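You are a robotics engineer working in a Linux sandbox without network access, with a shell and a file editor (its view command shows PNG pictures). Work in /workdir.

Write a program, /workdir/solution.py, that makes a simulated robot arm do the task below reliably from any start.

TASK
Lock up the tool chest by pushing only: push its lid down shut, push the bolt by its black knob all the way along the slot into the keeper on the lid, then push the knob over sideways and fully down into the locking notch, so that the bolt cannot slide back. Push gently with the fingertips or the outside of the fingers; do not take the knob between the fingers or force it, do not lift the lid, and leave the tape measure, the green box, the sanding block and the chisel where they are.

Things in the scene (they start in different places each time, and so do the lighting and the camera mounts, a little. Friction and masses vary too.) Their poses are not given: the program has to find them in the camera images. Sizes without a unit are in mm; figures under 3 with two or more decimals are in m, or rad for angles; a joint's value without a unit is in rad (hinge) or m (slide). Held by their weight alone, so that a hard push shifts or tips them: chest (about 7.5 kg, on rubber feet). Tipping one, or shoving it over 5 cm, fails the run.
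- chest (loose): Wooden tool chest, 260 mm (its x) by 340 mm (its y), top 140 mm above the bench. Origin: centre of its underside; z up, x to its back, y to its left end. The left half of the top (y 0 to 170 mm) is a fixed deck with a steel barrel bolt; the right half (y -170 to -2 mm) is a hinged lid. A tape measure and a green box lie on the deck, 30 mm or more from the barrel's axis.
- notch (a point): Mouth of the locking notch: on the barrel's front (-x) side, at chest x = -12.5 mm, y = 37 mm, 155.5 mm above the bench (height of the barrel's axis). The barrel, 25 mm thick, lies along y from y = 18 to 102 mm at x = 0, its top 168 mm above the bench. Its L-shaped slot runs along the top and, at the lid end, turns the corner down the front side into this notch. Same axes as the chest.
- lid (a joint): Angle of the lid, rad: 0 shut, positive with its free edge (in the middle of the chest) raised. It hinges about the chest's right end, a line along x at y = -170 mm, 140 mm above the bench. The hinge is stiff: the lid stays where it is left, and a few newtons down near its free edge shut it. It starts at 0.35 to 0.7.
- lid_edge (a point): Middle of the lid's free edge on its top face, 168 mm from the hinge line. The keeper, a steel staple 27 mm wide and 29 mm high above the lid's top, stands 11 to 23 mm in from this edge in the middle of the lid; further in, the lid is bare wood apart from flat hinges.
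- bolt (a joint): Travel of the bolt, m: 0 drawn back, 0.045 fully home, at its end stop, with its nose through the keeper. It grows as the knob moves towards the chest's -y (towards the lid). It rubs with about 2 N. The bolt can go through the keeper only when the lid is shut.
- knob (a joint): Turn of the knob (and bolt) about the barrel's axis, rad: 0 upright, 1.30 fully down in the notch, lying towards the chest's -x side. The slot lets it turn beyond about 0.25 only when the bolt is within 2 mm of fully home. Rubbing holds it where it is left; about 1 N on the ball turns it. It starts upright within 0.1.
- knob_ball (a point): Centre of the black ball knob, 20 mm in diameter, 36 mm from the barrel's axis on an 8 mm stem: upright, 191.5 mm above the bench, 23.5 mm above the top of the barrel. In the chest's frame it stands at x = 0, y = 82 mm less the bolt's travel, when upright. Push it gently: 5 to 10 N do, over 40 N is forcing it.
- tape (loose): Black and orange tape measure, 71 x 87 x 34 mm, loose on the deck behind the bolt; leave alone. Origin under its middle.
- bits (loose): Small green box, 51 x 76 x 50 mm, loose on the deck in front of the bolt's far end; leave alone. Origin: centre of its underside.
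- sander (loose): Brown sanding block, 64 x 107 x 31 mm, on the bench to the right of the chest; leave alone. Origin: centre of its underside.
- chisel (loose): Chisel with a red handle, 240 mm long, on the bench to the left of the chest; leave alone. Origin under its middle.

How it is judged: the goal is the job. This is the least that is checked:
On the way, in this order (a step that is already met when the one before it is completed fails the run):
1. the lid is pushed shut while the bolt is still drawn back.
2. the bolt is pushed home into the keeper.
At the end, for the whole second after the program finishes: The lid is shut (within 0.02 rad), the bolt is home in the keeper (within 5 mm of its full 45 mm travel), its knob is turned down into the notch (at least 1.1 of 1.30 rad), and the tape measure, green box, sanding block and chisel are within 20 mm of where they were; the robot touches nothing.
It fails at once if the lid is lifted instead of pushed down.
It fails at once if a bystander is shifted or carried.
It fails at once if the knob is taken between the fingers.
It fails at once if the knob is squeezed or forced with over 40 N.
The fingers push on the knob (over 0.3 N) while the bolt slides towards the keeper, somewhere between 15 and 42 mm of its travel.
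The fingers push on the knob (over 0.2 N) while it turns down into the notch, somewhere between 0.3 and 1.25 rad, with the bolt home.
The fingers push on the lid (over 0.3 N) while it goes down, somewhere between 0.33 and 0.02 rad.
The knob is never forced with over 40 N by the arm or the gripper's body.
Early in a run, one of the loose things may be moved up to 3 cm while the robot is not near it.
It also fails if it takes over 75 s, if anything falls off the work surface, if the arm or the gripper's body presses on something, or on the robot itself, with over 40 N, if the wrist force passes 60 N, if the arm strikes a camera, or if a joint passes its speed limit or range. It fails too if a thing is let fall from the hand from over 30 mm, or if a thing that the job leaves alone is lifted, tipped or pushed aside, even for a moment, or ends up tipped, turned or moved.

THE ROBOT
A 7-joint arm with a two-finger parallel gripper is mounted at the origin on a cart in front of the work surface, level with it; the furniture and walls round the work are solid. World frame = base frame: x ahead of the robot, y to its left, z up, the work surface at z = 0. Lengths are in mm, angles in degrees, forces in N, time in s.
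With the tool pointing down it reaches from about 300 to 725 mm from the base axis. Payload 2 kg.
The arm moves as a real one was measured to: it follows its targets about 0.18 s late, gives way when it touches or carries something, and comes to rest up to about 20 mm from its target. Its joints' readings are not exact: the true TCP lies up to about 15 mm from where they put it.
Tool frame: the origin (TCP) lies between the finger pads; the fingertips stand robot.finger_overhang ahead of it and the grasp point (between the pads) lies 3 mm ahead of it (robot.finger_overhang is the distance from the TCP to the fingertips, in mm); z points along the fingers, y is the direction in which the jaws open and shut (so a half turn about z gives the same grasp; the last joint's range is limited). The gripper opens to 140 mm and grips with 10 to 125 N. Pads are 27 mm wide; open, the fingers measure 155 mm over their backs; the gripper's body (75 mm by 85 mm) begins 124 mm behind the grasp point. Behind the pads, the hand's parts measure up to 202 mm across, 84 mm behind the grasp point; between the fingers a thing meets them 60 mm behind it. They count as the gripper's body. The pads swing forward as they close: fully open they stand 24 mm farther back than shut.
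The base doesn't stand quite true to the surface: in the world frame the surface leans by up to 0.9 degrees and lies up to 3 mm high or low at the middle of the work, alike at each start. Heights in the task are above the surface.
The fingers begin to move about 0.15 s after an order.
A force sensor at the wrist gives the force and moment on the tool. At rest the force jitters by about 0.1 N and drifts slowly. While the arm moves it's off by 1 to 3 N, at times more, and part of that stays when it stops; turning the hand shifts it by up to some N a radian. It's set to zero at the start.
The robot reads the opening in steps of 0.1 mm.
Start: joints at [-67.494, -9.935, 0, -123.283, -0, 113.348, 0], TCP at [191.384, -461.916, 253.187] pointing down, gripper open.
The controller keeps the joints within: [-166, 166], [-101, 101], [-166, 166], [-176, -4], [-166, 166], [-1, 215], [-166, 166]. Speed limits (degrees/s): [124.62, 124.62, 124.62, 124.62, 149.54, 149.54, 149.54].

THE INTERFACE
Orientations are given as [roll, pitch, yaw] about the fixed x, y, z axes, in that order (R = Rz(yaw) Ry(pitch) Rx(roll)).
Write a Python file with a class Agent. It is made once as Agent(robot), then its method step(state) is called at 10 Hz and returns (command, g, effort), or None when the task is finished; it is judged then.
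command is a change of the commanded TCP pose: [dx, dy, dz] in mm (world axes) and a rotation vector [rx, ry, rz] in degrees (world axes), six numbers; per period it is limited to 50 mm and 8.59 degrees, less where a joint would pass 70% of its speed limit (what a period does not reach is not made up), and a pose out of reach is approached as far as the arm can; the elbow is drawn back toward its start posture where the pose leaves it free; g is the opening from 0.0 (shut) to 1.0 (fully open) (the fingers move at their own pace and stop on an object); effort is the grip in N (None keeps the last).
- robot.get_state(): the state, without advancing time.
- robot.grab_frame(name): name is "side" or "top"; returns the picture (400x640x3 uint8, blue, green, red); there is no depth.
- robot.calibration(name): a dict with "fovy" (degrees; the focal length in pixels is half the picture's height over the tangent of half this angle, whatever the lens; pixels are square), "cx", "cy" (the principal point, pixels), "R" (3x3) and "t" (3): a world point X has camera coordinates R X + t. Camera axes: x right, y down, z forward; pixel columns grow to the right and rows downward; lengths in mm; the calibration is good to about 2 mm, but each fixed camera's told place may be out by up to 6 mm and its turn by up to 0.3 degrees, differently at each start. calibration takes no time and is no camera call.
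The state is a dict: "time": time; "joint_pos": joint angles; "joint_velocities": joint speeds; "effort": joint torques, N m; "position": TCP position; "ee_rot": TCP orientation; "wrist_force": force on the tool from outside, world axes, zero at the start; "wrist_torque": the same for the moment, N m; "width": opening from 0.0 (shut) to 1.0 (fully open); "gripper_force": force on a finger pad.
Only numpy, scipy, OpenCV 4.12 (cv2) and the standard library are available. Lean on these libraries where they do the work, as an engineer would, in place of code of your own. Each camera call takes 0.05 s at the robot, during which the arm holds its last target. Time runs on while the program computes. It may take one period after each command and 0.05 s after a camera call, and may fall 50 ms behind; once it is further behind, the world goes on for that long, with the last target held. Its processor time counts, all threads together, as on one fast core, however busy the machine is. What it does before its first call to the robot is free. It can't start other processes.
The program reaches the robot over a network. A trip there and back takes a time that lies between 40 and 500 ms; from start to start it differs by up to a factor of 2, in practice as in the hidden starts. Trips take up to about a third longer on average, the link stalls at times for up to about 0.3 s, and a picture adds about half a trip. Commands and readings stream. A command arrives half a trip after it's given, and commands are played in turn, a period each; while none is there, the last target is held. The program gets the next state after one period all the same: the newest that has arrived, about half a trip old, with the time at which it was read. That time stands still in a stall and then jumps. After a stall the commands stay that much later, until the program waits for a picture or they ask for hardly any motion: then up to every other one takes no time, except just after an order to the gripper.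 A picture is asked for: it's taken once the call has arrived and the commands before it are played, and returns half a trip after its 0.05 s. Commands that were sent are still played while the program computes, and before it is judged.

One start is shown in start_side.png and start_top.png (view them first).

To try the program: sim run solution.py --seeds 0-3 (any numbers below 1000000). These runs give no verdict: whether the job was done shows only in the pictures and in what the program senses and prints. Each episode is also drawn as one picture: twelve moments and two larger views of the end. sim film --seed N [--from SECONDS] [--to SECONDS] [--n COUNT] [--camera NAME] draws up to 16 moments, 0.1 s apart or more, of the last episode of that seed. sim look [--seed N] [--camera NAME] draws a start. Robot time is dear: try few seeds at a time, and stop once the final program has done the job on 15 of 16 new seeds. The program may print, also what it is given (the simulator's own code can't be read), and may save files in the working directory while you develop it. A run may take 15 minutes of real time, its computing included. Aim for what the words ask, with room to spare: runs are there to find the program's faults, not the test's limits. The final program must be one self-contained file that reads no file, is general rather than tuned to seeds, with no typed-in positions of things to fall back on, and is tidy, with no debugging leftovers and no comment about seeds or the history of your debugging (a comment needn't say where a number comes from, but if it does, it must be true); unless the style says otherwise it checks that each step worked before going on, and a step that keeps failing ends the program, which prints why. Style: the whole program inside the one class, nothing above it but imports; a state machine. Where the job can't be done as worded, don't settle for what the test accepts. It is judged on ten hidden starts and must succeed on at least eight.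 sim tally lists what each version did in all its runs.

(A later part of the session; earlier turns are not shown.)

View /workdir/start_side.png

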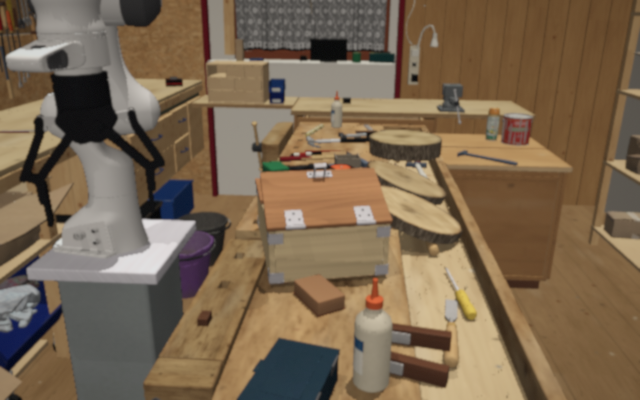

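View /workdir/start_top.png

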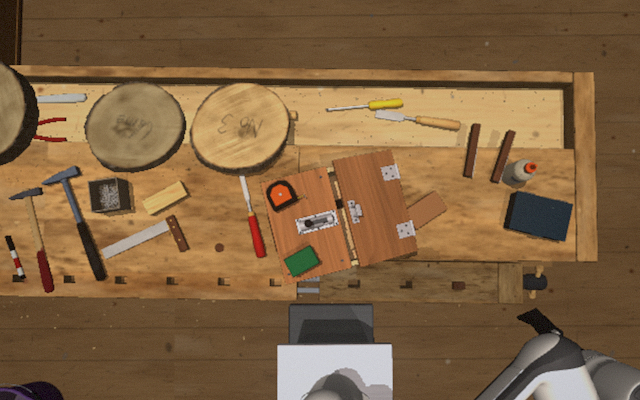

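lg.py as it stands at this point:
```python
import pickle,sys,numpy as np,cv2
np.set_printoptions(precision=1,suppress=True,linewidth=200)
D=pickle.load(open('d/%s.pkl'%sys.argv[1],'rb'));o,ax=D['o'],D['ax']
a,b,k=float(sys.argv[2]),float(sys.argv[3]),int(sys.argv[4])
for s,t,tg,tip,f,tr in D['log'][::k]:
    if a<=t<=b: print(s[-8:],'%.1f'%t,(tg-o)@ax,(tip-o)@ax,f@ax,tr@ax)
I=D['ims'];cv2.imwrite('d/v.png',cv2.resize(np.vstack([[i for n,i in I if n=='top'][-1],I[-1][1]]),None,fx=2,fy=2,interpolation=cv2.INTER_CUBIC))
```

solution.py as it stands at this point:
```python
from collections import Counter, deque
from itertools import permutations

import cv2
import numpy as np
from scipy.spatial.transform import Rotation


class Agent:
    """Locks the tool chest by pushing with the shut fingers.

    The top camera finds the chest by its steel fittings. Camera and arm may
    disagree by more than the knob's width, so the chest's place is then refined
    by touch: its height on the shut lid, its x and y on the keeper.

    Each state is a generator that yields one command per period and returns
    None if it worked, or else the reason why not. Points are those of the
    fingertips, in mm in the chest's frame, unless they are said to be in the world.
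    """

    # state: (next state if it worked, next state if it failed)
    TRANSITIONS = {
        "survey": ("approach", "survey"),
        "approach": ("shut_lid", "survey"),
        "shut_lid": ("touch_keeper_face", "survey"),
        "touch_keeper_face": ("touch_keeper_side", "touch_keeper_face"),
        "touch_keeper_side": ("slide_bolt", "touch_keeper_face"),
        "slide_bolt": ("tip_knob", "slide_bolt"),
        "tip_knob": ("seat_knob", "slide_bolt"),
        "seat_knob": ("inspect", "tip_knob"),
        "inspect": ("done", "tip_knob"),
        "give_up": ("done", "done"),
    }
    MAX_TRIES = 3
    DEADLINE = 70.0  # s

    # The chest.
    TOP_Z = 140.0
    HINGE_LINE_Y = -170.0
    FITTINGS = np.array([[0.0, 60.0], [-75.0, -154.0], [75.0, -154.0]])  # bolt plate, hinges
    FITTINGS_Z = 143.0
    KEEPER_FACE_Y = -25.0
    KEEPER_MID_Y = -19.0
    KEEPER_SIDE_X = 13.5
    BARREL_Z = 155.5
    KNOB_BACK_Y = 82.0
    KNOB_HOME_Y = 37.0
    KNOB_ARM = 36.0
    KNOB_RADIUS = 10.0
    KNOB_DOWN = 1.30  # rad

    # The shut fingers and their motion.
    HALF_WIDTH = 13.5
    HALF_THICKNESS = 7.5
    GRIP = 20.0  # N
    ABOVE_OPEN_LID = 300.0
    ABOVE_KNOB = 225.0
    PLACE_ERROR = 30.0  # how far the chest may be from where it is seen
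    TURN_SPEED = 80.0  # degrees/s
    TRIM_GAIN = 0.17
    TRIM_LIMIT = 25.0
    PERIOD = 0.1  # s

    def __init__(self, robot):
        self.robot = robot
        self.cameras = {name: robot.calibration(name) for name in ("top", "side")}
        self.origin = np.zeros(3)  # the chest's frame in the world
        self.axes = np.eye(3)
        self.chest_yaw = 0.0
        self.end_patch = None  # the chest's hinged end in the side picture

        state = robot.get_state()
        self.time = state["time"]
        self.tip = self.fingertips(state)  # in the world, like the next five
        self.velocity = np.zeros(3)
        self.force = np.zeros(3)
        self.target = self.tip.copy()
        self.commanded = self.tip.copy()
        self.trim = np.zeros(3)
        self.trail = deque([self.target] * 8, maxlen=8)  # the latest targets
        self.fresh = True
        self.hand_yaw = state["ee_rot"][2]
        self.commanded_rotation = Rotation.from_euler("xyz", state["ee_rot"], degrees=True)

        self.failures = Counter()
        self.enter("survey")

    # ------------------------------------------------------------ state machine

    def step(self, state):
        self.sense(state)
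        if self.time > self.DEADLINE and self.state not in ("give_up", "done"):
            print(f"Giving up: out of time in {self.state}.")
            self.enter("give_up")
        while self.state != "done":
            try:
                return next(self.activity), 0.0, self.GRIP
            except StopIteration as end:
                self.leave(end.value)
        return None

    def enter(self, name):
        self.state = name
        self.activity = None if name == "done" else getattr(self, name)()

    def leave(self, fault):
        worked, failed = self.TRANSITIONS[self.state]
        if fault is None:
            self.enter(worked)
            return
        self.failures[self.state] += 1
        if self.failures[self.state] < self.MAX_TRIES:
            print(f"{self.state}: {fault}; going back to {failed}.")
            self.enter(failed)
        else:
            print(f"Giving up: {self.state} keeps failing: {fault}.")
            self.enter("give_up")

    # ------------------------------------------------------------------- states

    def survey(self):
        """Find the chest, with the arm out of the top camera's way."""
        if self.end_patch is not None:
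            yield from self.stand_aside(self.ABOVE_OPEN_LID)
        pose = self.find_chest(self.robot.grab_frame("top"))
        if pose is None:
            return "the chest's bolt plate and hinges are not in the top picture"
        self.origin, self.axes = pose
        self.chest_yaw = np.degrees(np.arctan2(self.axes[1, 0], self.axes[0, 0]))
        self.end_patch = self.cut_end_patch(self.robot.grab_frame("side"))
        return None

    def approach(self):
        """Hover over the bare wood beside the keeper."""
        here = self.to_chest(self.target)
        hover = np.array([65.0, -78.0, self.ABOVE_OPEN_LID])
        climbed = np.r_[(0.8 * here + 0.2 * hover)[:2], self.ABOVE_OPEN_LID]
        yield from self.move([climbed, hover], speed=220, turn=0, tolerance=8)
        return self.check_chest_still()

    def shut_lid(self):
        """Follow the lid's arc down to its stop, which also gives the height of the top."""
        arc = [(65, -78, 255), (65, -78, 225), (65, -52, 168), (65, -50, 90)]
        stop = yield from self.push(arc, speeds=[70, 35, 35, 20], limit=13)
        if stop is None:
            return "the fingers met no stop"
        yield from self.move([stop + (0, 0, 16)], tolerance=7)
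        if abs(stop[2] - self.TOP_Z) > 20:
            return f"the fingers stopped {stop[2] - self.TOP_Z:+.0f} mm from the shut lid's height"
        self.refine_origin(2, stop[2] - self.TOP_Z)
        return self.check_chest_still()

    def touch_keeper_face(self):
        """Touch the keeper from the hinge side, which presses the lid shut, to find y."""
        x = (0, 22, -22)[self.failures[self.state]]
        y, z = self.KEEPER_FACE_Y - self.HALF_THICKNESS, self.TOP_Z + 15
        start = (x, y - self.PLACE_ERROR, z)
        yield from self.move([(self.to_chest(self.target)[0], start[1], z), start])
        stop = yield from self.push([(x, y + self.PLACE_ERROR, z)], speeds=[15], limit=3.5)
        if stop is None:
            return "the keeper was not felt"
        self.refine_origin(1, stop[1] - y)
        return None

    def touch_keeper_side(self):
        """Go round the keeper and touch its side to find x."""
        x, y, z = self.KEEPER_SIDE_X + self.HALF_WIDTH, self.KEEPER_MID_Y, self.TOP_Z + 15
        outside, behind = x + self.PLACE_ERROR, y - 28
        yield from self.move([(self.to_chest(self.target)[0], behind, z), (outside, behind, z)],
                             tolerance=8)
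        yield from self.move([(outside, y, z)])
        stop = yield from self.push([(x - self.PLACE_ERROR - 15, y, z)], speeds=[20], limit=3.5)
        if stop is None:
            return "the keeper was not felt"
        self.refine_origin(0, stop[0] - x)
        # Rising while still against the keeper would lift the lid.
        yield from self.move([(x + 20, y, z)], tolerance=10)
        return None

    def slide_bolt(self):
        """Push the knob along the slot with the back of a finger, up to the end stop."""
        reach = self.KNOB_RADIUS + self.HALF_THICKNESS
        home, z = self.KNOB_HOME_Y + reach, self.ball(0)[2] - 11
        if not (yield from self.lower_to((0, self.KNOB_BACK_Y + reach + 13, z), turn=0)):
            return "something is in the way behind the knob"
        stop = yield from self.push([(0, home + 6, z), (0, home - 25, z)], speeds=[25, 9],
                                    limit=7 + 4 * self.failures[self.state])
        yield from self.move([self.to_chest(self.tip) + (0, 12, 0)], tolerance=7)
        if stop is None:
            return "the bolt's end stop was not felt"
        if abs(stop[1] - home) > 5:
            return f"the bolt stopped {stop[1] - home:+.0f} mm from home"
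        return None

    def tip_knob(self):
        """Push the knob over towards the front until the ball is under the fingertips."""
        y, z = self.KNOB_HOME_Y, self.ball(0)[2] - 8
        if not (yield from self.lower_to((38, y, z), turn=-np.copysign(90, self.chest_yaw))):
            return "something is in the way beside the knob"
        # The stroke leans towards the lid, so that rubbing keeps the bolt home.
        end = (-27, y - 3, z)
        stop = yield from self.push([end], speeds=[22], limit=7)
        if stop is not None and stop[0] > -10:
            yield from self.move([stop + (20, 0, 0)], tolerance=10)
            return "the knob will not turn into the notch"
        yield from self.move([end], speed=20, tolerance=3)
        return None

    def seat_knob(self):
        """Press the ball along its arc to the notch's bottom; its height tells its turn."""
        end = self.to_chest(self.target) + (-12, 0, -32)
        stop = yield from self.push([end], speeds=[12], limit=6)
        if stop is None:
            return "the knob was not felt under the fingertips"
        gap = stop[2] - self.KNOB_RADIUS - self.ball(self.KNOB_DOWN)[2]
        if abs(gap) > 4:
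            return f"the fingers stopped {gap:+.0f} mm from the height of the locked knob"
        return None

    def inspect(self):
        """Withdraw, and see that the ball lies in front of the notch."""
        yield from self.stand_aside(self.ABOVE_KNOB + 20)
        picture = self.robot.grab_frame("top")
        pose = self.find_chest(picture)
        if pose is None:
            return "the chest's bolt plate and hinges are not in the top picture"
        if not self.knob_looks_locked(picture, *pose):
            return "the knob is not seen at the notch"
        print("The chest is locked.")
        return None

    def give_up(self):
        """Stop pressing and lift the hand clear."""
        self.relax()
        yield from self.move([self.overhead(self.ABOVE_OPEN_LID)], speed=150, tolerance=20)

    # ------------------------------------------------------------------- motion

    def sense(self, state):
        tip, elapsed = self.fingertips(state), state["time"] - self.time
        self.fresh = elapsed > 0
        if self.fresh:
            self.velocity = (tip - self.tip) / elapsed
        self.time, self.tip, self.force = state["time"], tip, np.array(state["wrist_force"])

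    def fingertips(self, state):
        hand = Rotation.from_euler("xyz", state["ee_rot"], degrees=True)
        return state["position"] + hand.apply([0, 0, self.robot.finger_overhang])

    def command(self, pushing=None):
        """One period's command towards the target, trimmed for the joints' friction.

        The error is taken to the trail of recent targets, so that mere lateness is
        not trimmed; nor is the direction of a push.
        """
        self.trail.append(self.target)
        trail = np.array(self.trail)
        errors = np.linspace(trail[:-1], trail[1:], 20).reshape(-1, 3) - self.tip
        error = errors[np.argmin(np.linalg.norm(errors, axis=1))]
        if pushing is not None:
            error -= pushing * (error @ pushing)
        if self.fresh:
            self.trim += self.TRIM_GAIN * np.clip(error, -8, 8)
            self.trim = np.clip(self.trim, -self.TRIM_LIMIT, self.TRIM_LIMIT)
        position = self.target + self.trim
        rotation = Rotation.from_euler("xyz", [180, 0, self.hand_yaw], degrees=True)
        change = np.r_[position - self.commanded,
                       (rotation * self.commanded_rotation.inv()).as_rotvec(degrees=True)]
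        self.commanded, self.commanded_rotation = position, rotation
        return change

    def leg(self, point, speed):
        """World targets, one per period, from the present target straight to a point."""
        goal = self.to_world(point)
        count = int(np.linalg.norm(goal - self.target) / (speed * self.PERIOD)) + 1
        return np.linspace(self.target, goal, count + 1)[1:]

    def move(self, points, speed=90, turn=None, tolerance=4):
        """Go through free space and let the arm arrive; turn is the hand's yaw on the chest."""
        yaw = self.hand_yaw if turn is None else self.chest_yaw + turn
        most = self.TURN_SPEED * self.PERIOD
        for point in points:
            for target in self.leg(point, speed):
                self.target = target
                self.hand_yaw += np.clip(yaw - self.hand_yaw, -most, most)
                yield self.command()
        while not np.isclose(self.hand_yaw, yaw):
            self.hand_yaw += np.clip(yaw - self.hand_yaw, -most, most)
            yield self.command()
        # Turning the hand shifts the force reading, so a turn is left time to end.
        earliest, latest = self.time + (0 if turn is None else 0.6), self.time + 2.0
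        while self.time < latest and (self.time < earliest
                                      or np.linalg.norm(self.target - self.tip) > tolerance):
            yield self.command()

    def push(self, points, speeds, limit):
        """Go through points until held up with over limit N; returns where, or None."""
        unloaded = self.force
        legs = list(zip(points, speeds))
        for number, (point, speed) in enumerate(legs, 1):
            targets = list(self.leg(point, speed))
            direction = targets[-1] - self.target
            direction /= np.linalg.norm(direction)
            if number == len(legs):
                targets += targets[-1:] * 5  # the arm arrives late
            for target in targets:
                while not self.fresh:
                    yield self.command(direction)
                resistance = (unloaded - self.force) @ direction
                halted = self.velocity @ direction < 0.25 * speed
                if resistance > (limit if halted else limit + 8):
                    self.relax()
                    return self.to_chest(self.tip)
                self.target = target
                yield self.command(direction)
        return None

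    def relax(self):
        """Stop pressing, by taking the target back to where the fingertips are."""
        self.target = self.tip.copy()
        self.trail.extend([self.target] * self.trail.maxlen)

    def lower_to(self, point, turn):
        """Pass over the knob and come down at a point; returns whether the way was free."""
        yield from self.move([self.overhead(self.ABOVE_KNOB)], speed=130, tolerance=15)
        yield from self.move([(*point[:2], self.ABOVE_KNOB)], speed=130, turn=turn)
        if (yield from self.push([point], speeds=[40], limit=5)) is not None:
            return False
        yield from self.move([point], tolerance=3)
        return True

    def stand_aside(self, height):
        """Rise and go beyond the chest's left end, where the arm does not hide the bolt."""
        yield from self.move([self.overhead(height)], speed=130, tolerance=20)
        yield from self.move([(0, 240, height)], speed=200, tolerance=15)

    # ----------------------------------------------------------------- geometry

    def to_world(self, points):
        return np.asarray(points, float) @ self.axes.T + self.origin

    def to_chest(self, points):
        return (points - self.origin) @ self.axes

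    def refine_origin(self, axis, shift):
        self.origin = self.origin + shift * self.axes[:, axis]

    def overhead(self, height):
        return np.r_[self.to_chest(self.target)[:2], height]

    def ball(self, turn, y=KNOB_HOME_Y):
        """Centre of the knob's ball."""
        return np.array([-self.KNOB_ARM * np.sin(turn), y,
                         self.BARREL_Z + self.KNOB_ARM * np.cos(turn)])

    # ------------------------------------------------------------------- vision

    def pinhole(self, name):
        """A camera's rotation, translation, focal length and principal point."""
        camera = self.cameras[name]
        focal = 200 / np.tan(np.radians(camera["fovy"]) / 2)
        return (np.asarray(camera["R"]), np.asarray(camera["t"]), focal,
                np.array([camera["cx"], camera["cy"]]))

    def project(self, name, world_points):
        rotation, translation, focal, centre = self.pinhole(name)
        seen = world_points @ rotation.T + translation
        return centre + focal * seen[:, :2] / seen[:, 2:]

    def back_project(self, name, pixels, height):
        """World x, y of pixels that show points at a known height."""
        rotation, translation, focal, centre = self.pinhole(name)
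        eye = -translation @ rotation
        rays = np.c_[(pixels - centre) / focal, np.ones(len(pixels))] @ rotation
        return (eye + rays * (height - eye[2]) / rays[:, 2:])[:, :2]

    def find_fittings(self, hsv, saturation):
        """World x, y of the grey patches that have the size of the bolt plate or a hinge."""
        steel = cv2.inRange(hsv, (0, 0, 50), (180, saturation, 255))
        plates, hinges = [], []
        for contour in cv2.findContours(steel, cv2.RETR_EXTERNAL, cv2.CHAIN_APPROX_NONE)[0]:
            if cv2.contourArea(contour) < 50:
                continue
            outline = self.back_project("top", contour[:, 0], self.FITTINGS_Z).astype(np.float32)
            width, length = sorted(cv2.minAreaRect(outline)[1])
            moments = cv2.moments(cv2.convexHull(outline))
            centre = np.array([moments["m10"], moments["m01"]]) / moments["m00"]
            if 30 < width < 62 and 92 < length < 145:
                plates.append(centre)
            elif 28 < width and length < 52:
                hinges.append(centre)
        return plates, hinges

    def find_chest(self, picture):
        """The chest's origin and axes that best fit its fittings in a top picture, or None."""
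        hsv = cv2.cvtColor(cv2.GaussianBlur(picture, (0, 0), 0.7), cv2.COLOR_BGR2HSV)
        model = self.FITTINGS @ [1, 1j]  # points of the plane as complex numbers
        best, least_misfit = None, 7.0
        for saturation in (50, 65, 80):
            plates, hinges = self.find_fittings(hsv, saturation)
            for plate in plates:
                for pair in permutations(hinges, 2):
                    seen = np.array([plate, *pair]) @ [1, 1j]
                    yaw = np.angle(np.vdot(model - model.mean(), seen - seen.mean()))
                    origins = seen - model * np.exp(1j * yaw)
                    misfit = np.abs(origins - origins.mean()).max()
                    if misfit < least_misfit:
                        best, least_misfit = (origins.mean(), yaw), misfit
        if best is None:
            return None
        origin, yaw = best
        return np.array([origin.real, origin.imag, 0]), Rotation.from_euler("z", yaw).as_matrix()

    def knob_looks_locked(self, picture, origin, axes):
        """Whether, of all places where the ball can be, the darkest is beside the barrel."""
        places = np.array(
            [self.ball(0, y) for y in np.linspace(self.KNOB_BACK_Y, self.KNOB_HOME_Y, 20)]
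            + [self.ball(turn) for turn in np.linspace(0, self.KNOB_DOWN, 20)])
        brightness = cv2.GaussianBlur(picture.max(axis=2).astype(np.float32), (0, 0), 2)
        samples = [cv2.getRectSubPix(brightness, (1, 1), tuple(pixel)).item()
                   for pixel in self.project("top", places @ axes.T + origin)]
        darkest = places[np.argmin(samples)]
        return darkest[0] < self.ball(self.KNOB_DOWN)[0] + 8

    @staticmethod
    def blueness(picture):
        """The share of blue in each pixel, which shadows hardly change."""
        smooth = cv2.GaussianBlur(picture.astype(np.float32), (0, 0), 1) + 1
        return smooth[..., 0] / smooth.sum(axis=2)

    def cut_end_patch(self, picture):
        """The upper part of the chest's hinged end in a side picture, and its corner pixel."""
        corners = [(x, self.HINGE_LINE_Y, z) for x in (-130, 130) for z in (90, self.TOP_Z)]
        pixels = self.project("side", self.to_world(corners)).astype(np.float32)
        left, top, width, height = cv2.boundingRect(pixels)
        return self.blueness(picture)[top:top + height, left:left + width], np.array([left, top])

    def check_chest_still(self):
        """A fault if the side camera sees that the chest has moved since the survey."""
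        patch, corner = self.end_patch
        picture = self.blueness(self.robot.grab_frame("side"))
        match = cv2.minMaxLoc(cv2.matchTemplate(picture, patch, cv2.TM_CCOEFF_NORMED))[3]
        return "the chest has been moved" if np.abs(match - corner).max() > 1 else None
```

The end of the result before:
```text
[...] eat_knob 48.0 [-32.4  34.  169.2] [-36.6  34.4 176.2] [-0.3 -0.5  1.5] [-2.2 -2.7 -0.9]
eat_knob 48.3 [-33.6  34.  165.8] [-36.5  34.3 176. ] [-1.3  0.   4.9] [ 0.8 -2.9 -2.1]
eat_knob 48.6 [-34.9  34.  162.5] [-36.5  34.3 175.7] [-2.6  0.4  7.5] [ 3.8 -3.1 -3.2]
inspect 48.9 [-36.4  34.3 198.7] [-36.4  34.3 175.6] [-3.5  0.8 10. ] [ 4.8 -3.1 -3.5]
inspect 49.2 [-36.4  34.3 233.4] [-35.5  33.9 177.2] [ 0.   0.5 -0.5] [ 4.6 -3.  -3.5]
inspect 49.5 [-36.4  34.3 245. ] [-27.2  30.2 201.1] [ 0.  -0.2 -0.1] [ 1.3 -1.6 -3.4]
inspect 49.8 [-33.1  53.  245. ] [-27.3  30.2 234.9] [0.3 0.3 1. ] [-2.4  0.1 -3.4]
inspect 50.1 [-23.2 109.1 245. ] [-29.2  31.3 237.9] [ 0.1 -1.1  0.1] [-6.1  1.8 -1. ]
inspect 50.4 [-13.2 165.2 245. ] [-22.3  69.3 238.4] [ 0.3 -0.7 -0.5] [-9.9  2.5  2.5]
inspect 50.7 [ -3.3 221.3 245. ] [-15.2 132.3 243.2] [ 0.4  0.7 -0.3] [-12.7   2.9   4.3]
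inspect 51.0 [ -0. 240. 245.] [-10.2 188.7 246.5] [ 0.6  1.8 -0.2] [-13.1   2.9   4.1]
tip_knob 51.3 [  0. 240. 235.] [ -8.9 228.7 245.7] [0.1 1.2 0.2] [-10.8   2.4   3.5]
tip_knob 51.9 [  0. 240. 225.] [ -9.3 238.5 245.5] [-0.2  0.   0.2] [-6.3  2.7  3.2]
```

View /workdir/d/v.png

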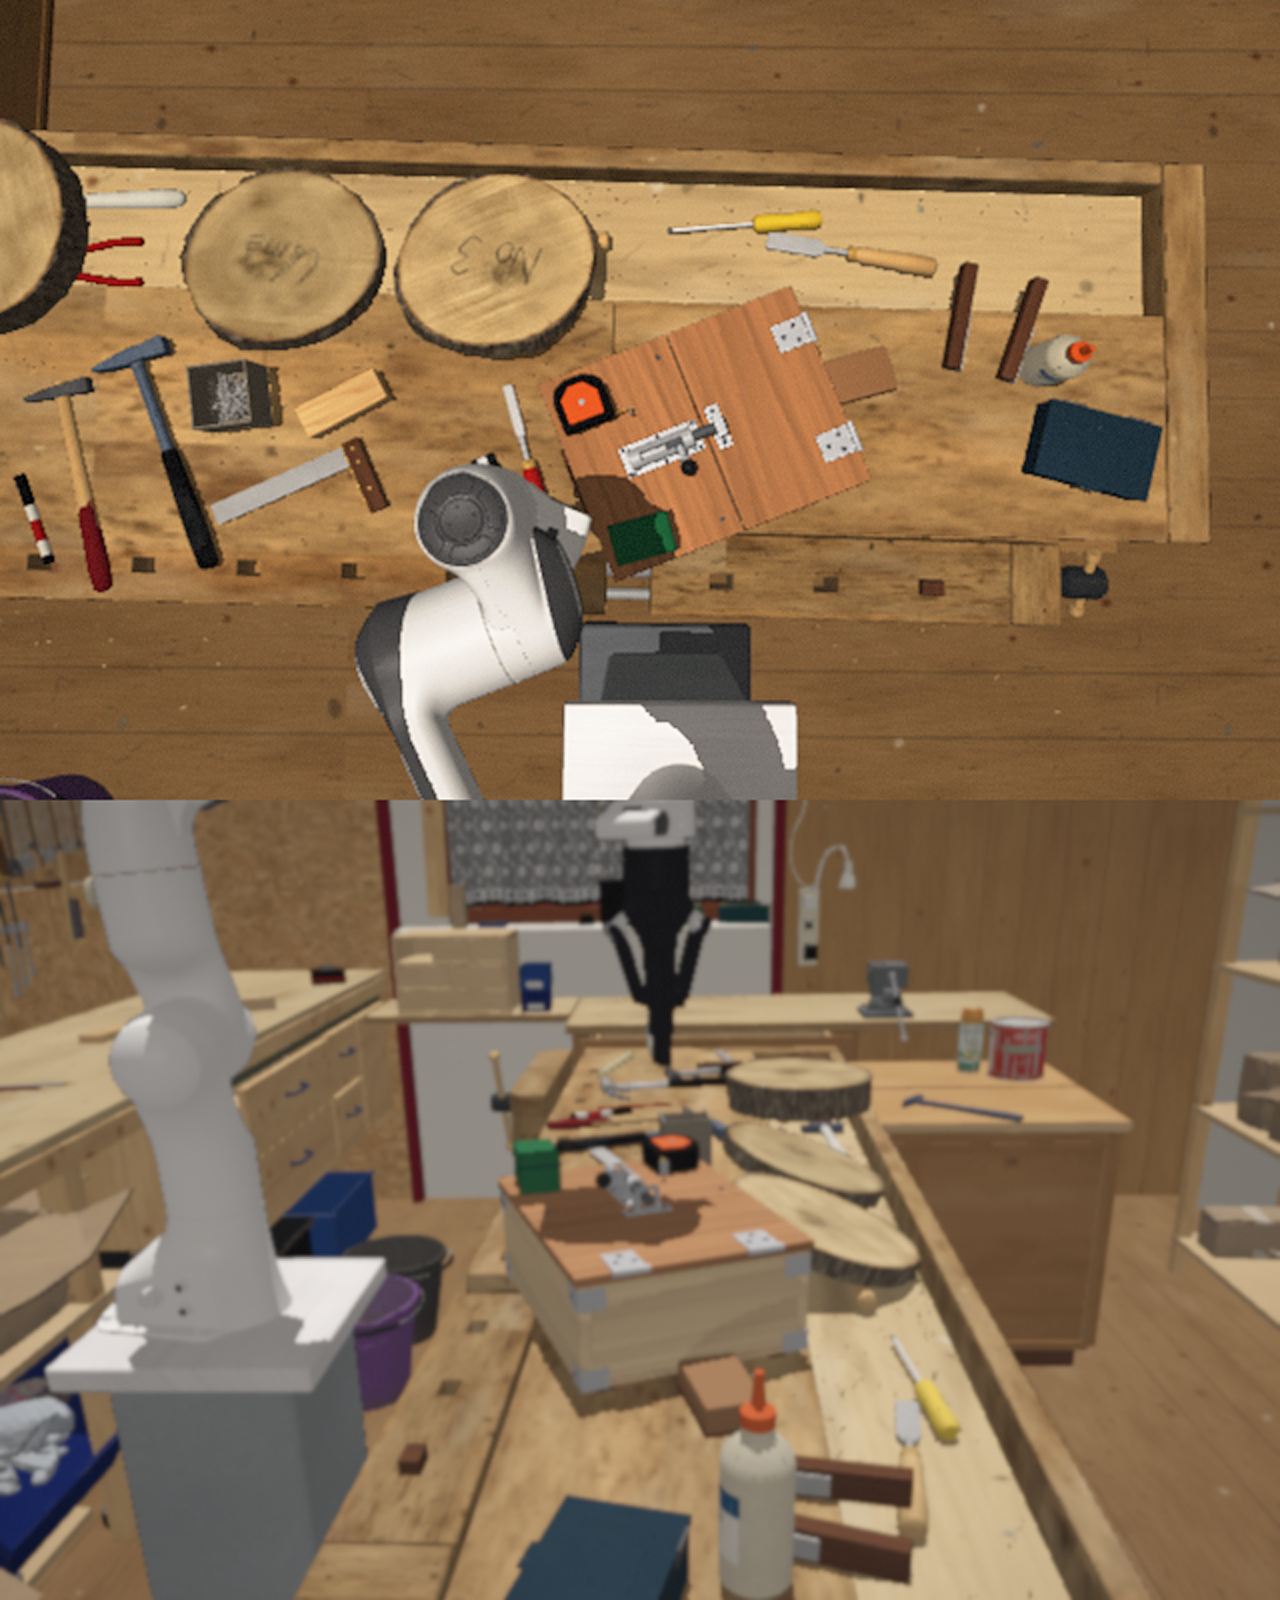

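```bash
cd /workdir; cat > ed.py <<'E'
s=open('solution.py').read()
def r(a,b):
    global s
    assert s.count(a)==1,a
    s=s.replace(a,b)
r('''    TRIM_GAIN = 0.17
''','''    GIVE = 15.0  # how far the arm gives way before a light touch is felt
    ERROR_GAIN = 0.4
    TRIM_GAIN = 0.11
    TRIM_KEPT = 0.985  # per period: friction changes sides, so old trim is let fade
''')
r('''            self.trim += self.TRIM_GAIN * np.clip(error, -8, 8)
            self.trim = np.clip(self.trim, -self.TRIM_LIMIT, self.TRIM_LIMIT)
        position = self.target + self.trim
''','''            self.trim = np.clip(self.TRIM_KEPT * self.trim + self.TRIM_GAIN * error,
                                -self.TRIM_LIMIT, self.TRIM_LIMIT)
        position = self.target + self.trim + self.ERROR_GAIN * error
''')
r("error = errors[np.argmin(np.linalg.norm(errors, axis=1))]","error = np.clip(errors[np.argmin(np.linalg.norm(errors, axis=1))], -12, 12)")
r('''        picture = self.robot.grab_frame("top")
        pose = self.find_chest(picture)
        if pose is None:
            return "the chest's bolt plate and hinges are not in the top picture"
        if not self.knob_looks_locked(picture, *pose):
''','''        if not self.knob_looks_locked(self.robot.grab_frame("top")):
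''')
r("picture, origin, axes):","picture):")
r("places @ axes.T + origin","places @ self.axes.T + self.seen_origin")
r('''        self.origin, self.axes = pose
''','''        self.origin, self.axes = pose
        self.seen_origin = self.origin
''')
r('''        self.chest_yaw = 0.0
''','''        self.chest_yaw = 0.0
        self.seen_origin = self.origin  # as the top camera has it, not refined by touch
''')
r("30 < width < 62 and 92 < length < 145","30 < width < 52 and 90 < length < 120")
r("[(x, y + self.PLACE_ERROR, z)], speeds=[15], limit=3.5)","[end], speeds=[22], limit=3.5)")
r("start = (x, y - self.PLACE_ERROR, z)","start, end = (x, y - self.PLACE_ERROR, z), (x, y + self.PLACE_ERROR + self.GIVE, z)")
r("        stop = yield from self.push([(x - self.PLACE_ERROR - 15, y, z)], speeds=[20], limit=3.5)","        end = (x - self.PLACE_ERROR - self.GIVE, y, z)\n        stop = yield from self.push([end], speeds=[22], limit=3.5)")
r("[(0, home + 6, z), (0, home - 25, z)], speeds=[25, 9]","[(0, home - 5, z), (0, home - 50, z)], speeds=[25, 12]")
r("(65, -50, 90)","(65, -50, 85)")
r("end = (-27, y - 3, z)","end = (-26, y - 3, z)")
r('''                    self.relax()
                    return self.to_chest''','''                    self.relax()
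                    self.trim -= direction * max(self.trim @ direction, 0)
                    return self.to_chest''')
open('solution.py','w').write(s)
E
python3 ed.py
python3 - <<'E'
s=open('/workdir/wrap.txt').read()
s=s.replace("f=s.force; r=","s.lat=np.zeros(3); f=s.force; r=").replace("(s.force-f)@s.axes)","(s.force-f)@s.axes,'lat',s.lat)")
s+='''    def command(s,p=None):
        if p is not None:
            e=s.tip-s.target; e=(e-p*(e@p))@s.axes; s.lat=np.where(abs(e)>abs(s.lat),e,s.lat)
        return super().command(p)
'''
open('/workdir/wrap.txt','w').write(s)
E
cat solution.py wrap.txt > dev.py; sim run dev.py --seeds 1-3
```

```text
seed 1: ran (46.1 s)
  peaks (forces smoothed over 0.04 s; joint_speed as a share of its limit): {'wrist_N': 16.66, 'joint_speed': 0.54}
  printed:
    0.0 end survey  [509.   94.5   0. ] 20.6
    4.1 end approach   
         stop [ 64.6 -50.7 138.3] [-4.   2.  14.1] lat [ 5.2 -6.   2.1]
    12.2 end shut_lid   
         stop [ -1.2 -47.1 155.5] [-0.9 -3.6  1.9] lat [-5.1  0.   2.7]
    15.2 end touch_keeper_face   
         stop [ 29.1 -18.9 155. ] [ 3.9 -0.2 -3.1] lat [-0.  -1.  -0.8]
    20.9 end touch_keeper_side  [516.1  81.5  -1.7] 
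         free [ -2.  112.8 183.6] [0.1 0.2 0.1] lat [-6.1 -1.4  0. ]
         stop [ -1.4  52.9 181. ] [-0.8  7.2  2.6] lat [-1.4  0.   2.4]
    30.7 end slide_bolt   
         free [ 36.3  36.3 186.3] [ 0.1 -0.1 -0.1] lat [-4.  -0.8  0. ]
         free [-11.9  33.9 182.7] [-0.1  0.6  0. ] lat [-0.1  2.9 -4.5]
    39.8 end tip_knob   
         stop [-32.7  33.7 175.7] [-2.2 -0.4  7.7] lat [-3.6 -1.5  1.3]
    41.8 end seat_knob   
    The chest is locked.
    44.2 end inspect   
    r51888
seed 2: ran (46.09 s)
  peaks (forces smoothed over 0.04 s; joint_speed as a share of its limit): {'wrist_N': 18.58, 'joint_speed': 0.6}
  printed:
    0.0 end survey  [503.7 -41.5   0. ] -18.8
    3.4 end approach   
         stop [ 64.3 -50.7 138.5] [-4.9 -0.1 14. ] lat [-4.7 -6.7  2.8]
    11.7 end shut_lid   
         stop [ -4.7 -40.3 154.9] [-1.6 -3.8  1.6] lat [-5.  -0.   2.4]
    15.3 end touch_keeper_face   
         stop [ 27.2 -19.5 153.9] [ 4.3 -0.2 -3. ] lat [ 0.  -3.1 -4.1]
    20.6 end touch_keeper_side  [501.4 -49.   -1.5] 
         free [ -1.5 111.9 183.8] [ 0.1  0.2 -0.3] lat [-9.3 -4.8  0. ]
         stop [  0.2  53.  180. ] [ 0.3  7.3 -2.8] lat [ 2.3 -0.  -3.3]
    30.6 end slide_bolt   
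         free [ 36.3  36.5 187.3] [-0.4  0.  -0.4] lat [-4.2  1.3  0. ]
         free [-18.7  33.1 185. ] [ 0.3 -0.1  0.2] lat [-0.1  1.3 -4.7]
    39.9 end tip_knob   
         stop [-30.9  33.1 175.2] [-1.8 -0.5  7.2] lat [ 2.  -1.1 -0.7]
    41.8 end seat_knob   
    The chest is locked.
    44.1 end inspect   
    r63839
seed 3: ran (47.63 s)
  peaks (forces smoothed over 0.04 s; joint_speed as a share of its limit): {'wrist_N': 18.01, 'joint_speed': 0.55}
  printed:
    0.0 end survey  [490.9 -59.6   0. ] 3.8
    3.6 end approach   
         stop [ 64.6 -50.1 138.3] [-3.8  2.9 13.7] lat [-4.2  6.5  3. ]
    11.8 end shut_lid   
         stop [  0.1 -34.7 153.8] [ 0.6 -3.6 -0.1] lat [-4.9 -0.   2.8]
    15.6 end touch_keeper_face   
         stop [ 28.1 -18.9 155.1] [ 4.3  0.4 -2.4] lat [ 0.  -1.3 -0.7]
    22.1 end touch_keeper_side  [492.2 -61.7  -1.7] 
         free [ -1.6 113.1 183.9] [-0.2  0.2 -0.2] lat [-8.5 -2.7  0. ]
         stop [ -1.1  53.2 180.9] [-0.2  7.5  2. ] lat [-1.3  0.   2.4]
    32.0 end slide_bolt   
         free [ 36.2  36.3 186.7] [-0.1  0.   0.1] lat [-4.3 -1.   0. ]
         free [-17.1  33.7 184.8] [ 0.7 -0.1 -0.3] lat [-0.1  1.1 -4.5]
    41.1 end tip_knob   
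         stop [-31.7  34.7 175.5] [-2.3  0.8  7.5] lat [-2.5  0.8  0.9]
    43.1 end seat_knob   
    The chest is locked.
    45.6 end inspect   
    r53814
seed 1 drawn, picture: /workdir/pics/film_7_1.png
seed 2 drawn, picture: /workdir/pics/film_7_2.png
seed 3 drawn, picture: /workdir/pics/film_7_3.png
3 run
```

View /workdir/pics/film_7_2.png

```bash
cd /workdir; python3 lg.py r63839 14.5 22 2; python3 lg.py r63839 35 43 2; sim tally
```

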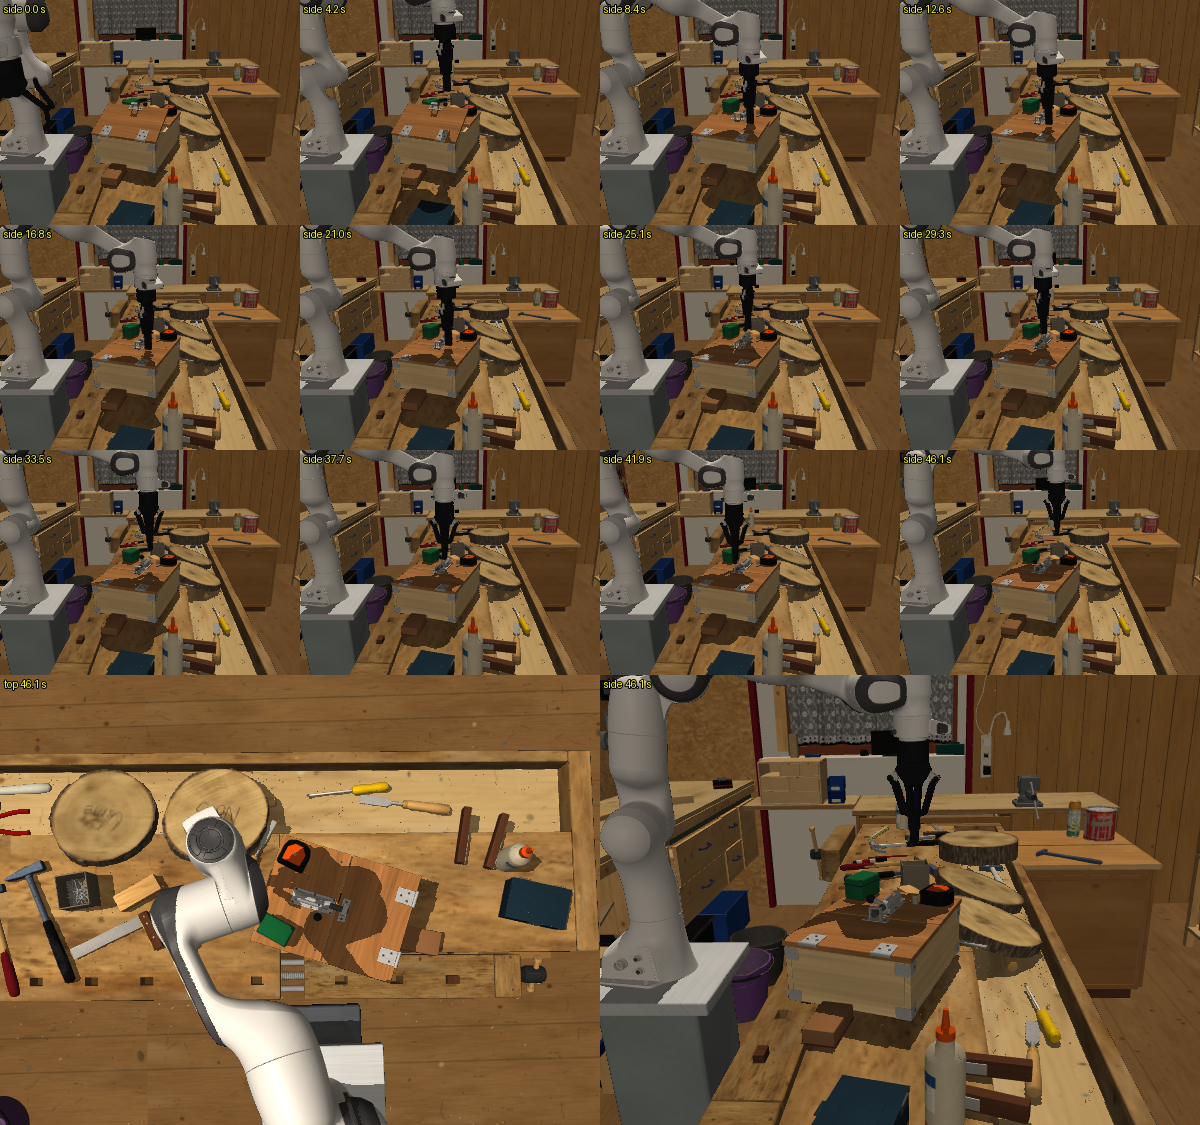

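```text
per_face 14.6 [ -0.2 -26.8 155. ] [ -5.1 -40.7 156.9] [-0.5  1.5  0.3] [ 0.8 -0.6  0.6]
per_face 14.8 [ -0.2 -22.5 155. ] [ -5.1 -36.5 156. ] [-0.5  1.  -0.1] [ 1.8 -0.5  0.3]
per_face 15.0 [ -0.2 -18.2 155. ] [ -5.  -32.7 154.8] [-0.9 -1.1  2. ] [ 2.8 -0.5  0.2]
per_face 15.2 [ -0.2 -13.9 155. ] [ -4.9 -32.6 154.9] [-1.9 -2.1  1.7] [ 3.8 -0.5  0.3]
per_side 15.4 [ -4.9 -47.  155. ] [ -4.9 -32.4 154.9] [-2.5 -3.6  1.9] [ 3.7 -0.5  0.3]
per_side 15.6 [ 12.7 -47.  155. ] [ -4.7 -32.8 154.9] [-3.  -0.3  1.2] [ 3.5 -0.5  0.2]
per_side 15.8 [ 30.4 -47.  155. ] [ -3.2 -41.8 155. ] [-0.4  1.4  0.4] [ 3.1 -0.5  0.2]
per_side 16.0 [ 48. -47. 155.] [  3.4 -47.2 156.1] [-0.7  0.8  0.3] [ 3.1 -0.6  0.1]
per_side 16.2 [ 56.8 -47.  155. ] [ 19.  -45.8 156.9] [-0.6  1.1  0.3] [ 3.  -0.8 -0.3]
per_side 16.4 [ 56.8 -47.  155. ] [ 38.7 -45.4 155.6] [-0.2  1.3  0.4] [ 2.9 -1.1 -0.5]
per_side 16.6 [ 56.8 -40.  155. ] [ 53.7 -45.9 152.2] [-0.4  1.3 -0.3] [ 2.8 -1.3 -0.1]
per_side 16.8 [ 56.8 -26.  155. ] [ 56.7 -46.3 150.4] [-0.1  1.  -0.3] [ 2.8 -1.3  0.8]
per_side 17.0 [ 56.8 -19.  155. ] [ 58.6 -44.9 152.3] [-0.1  0.7 -0.3] [ 2.6 -1.3  1.1]
per_side 17.2 [ 56.8 -19.  155. ] [ 59.8 -35.9 154.5] [-0.5  1.2 -0. ] [ 1.9 -1.2  1.3]
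per_side 17.4 [ 56.8 -19.  155. ] [ 59.1 -24.1 155.4] [-0.6  2.  -0. ] [ 1.2 -1.2  1.2]
per_side 17.6 [ 52.5 -19.  155. ] [ 58.7 -22.1 155.1] [-0.3  1.3  0. ] [ 1.2 -0.8  1.1]
per_side 17.8 [ 48.2 -19.  155. ] [ 58.6 -22.1 154.7] [ 0.1  1.1 -0.2] [ 1.2 -0.1  1.1]
per_side 18.0 [ 43.9 -19.  155. ] [ 58.6 -22.  154.7] [-0.4  0.9  0.1] [1.1 0.5 1.2]
per_side 18.2 [ 39.6 -19.  155. ] [ 58.3 -20.8 154.7] [-0.3  1.4  0.3] [1.1 1.  1.2]
per_side 18.4 [ 35.4 -19.  155. ] [ 56.9 -19.4 153.5] [-0.4  1.   0.1] [1.1 1.1 1.4]
per_side 18.6 [ 31.1 -19.  155. ] [ 54.  -18.8 151.4] [-0.4  1.2 -0.1] [1.  1.  2.1]
per_side 18.8 [ 26.8 -19.  155. ] [ 49.8 -19.1 151.2] [-0.   1.6 -0. ] [1.  1.  2.9]
per_side 19.0 [ 22.5 -19.  155. ] [ 46.7 -19.4 152.4] [-0.3  1.8 -0.2] [1.  1.  3.4]
per_side 19.2 [ 20.4 -19.  155. ] [ 41.3 -19.5 154.5] [-0.3  1.3 -0.1] [0.9 1.1 3.4]
per_side 19.4 [ 16.1 -19.  155. ] [ 38.1 -19.5 155.2] [-0.2  1.3 -0.3] [0.9 1.2 3.3]
per_side 19.6 [ 11.8 -19.  155. ] [ 33.9 -19.5 154.7] [-0.3  1.1 -0. ] [0.9 1.2 3.2]
per_side 19.8 [  7.5 -19.  155. ] [ 28.7 -19.5 153.9] [-0.3  1.5 -0.1] [0.9 1.3 3.3]
per_side 20.0 [ 33.7 -19.3 154.3] [ 27.  -19.5 153.9] [ 4.1  1.4 -2.9] [0.8 1.3 3.3]
per_side 20.2 [ 47. -19. 155.] [ 26.9 -19.4 154. ] [ 5.3  1.4 -3.5] [0.8 1.3 3.2]
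per_side 20.4 [ 47. -19. 155.] [ 27.9 -19.3 154.3] [-0.5  1.2 -0.6] [0.8 1.2 3.1]
ide_bolt 20.6 [ 47.  -19.  166.7] [ 39.3 -18.1 157.3] [-0.4  1.7  0.2] [0.8 1.  2.5]
ide_bolt 20.8 [ 47. -19. 190.] [ 47.4 -17.7 155.9] [-0.5  1.5  0.2] [1.  0.7 2.5]
ide_bolt 21.0 [ 47.  -19.  213.3] [ 48.6 -17.7 156.5] [-0.4  1.9 -0.7] [0.7 0.4 2.4]
ide_bolt 21.2 [ 47. -19. 225.] [ 52.2 -17.4 173.5] [-1.   2.  -0.3] [-0.3  0.   2.3]
ide_bolt 21.4 [ 47. -19. 225.] [ 53.3 -17.6 199.3] [-0.2  1.4  0.2] [-1.6 -0.3  2.3]
ide_bolt 21.6 [ 42.7  -7.  225. ] [ 52.4 -17.8 219.3] [-0.6  1.1  0.7] [-2.8 -0.5  2.2]
ide_bolt 21.8 [ 34.2  16.9 225. ] [ 51.  -18.  223.9] [-0.   1.1 -0.3] [-3.6 -0.7  2.3]
tip_knob 35.0 [ 38.   37.  183.5] [ 36.3  36.5 187.3] [-3.2  1.4 -0.3] [ 2.7 -0.3  2.5]
tip_knob 35.2 [ 38.   37.  183.5] [ 36.5  36.7 186.6] [-2.6  1.3  0.2] [ 3.  -0.2  1.8]
tip_knob 35.4 [ 38.   37.  183.5] [ 36.5  36.9 186.6] [-2.9  1.5  0.1] [ 3.2 -0.2  1.1]
tip_knob 35.6 [ 38.   37.  183.5] [ 36.8  37.  186.5] [-2.7  1.5 -0.1] [ 3.4 -0.1  0.4]
tip_knob 35.8 [ 33.7  36.8 183.5] [ 37.1  37.  185.8] [-2.8  1.5  0.2] [ 3.3 -0.1 -0.2]
tip_knob 36.0 [ 29.5  36.6 183.5] [ 37.4  37.  184.9] [-2.8  1.7  0.2] [ 3.2 -0.1 -0.5]
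tip_knob 36.2 [ 25.2  36.4 183.5] [ 36.5  37.1 183.4] [-2.9  1.4  0. ] [ 3.1 -0.1 -0.6]
tip_knob 36.4 [ 20.9  36.2 183.5] [ 34.4  37.5 180.8] [-3.   1.2  0.2] [ 3.  -0.3 -0.1]
tip_knob 36.6 [ 16.7  36.  183.5] [ 31.9  37.9 178.8] [-2.9  1.4 -0.1] [ 2.9 -0.5  0.8]
tip_knob 36.8 [ 12.4  35.8 183.5] [ 28.2  37.7 179.4] [-2.5  1.7 -0. ] [ 2.8 -0.7  1.8]
tip_knob 37.0 [  8.1  35.6 183.5] [ 24.2  37.2 181.8] [-2.7  1.8  0.1] [ 2.8 -0.9  2.2]
tip_knob 37.2 [  3.9  35.4 183.5] [ 20.1  36.7 183.4] [-2.7  1.7 -0.2] [ 2.7 -1.   2.2]
tip_knob 37.4 [ -0.4  35.2 183.5] [ 15.5  36.2 183.9] [-2.1  1.7  0.1] [ 2.6 -1.1  2.1]
tip_knob 37.6 [ -4.7  35.  183.5] [ 13.6  36.3 184.2] [-1.5  1.5  0.7] [ 2.5 -1.1  1.9]
tip_knob 37.8 [ -6.8  34.9 183.5] [  9.6  36.3 184.5] [-1.5  1.9  0.9] [ 2.5 -1.2  1.7]
tip_knob 38.0 [-11.1  34.7 183.5] [  4.9  36.4 184.4] [-1.7  1.8  0.8] [ 2.4 -1.3  1.5]
tip_knob 38.2 [-15.3  34.5 183.5] [  0.6  36.3 183.7] [-1.9  2.5  0.3] [ 2.4 -1.5  1.4]
tip_knob 38.4 [-19.6  34.3 183.5] [ -3.4  36.3 182.5] [-1.2  2.7 -0.6] [ 2.3 -1.7  1.5]
tip_knob 38.6 [-23.9  34.1 183.5] [ -6.6  36.  181.4] [-0.6  2.9 -1.5] [ 2.3 -1.9  1.8]
tip_knob 38.8 [-26.   34.  183.5] [-10.4  35.  181.1] [-1.2  2.  -1.1] [ 2.2 -2.   2.3]
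tip_knob 39.0 [-26.   34.  183.5] [-14.2  33.9 182.8] [-1.7  1.6 -0. ] [ 2.1 -1.8  2.5]
tip_knob 39.2 [-26.   34.  183.5] [-17.8  33.2 184.7] [-2.5  1.4  0.3] [ 2.1 -1.5  2.2]
tip_knob 39.4 [-26.   34.  183.5] [-19.3  33.1 184.8] [-2.3  1.3  0.3] [ 0.7 -1.3  1.9]
tip_knob 39.6 [-26.   34.  183.5] [-20.3  33.1 183.9] [-1.9  1.2  0.3] [-0.6 -1.   1.7]
tip_knob 39.8 [-26.   34.  183.5] [-23.   33.1 182.6] [-2.6  1.7  0.1] [-1.4 -0.8  1.8]
eat_knob 40.0 [-26.8  34.  181.3] [-24.9  33.1 182.7] [-2.8  1.4  0.2] [-1.7 -0.6  1.8]
eat_knob 40.2 [-27.7  34.  179.1] [-25.8  33.  182.7] [-2.6  1.2  0. ] [-1.8 -0.4  1.8]
eat_knob 40.4 [-28.5  34.  176.9] [-26.1  33.  182.5] [-2.3  1.6  0.5] [-1.8 -0.2  1.8]
eat_knob 40.6 [-29.3  34.  174.7] [-27.8  32.9 180.6] [-2.7  1.9  0.8] [-1.7  0.1  1.7]
eat_knob 40.8 [-30.1  34.  172.5] [-29.2  32.9 178.4] [-3.3  1.7  1. ] [-1.4  0.3  1.6]
eat_knob 41.0 [-31.   34.  170.3] [-30.5  32.9 176.2] [-3.1  1.8  1.3] [-1.   0.6  1.4]
eat_knob 41.2 [-31.8  34.  168.1] [-30.8  33.  175.5] [-3.6  1.3  3.7] [-0.7  0.8  1.2]
eat_knob 41.4 [-32.6  34.  165.8] [-30.8  33.  175.5] [-3.8  1.2  4.6] [-0.3  1.   1.1]
eat_knob 41.6 [-33.4  34.  163.6] [-30.8  33.1 175.3] [-3.8  1.2  6.1] [0.  1.1 0.9]
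inspect 41.8 [-30.9  33.1 186.8] [-30.9  33.1 175.2] [-4.3  1.   7.2] [0.2 1.2 0.8]
inspect 42.0 [-30.9  33.1 210.1] [-30.9  33.1 175.1] [-4.5  0.7  8.4] [0.2 1.2 0.8]
inspect 42.2 [-30.9  33.1 233.4] [-29.6  33.5 178.2] [-2.9  1.5 -0.7] [0.  1.1 0.8]
inspect 42.4 [-30.9  33.1 245. ] [-27.   34.4 195.6] [-2.6  1.2 -0.8] [-0.7  0.8  0.8]
inspect 42.6 [-30.9  33.1 245. ] [-27.2  34.4 220.5] [-2.4  0.9 -0.6] [-1.5  0.4  0.7]
inspect 42.8 [-25.3  70.7 245. ] [-28.1  34.2 240. ] [-2.9  1.5  1. ] [-2.1  0.2  0.7]
version 1, probe.py: 2 runs, on seeds 0-1; peak wrist force 0 N, highest fall 0 mm, largest shift of a thing to be left alone 0 mm
version 2, probe2.py: 1 runs, on seeds 0; peak wrist force 22 N, highest fall 0 mm, largest shift of a thing to be left alone 0 mm
version 3, dev.py: 1 runs, on seeds 0; peak wrist force 16 N, highest fall 0 mm, largest shift of a thing to be left alone 0 mm
version 4, dev.py: 3 runs, on seeds 1-3; peak wrist force 19 N, highest fall 0 mm, largest shift of a thing to be left alone 0 mm
The program as it stands hasn't run.
```

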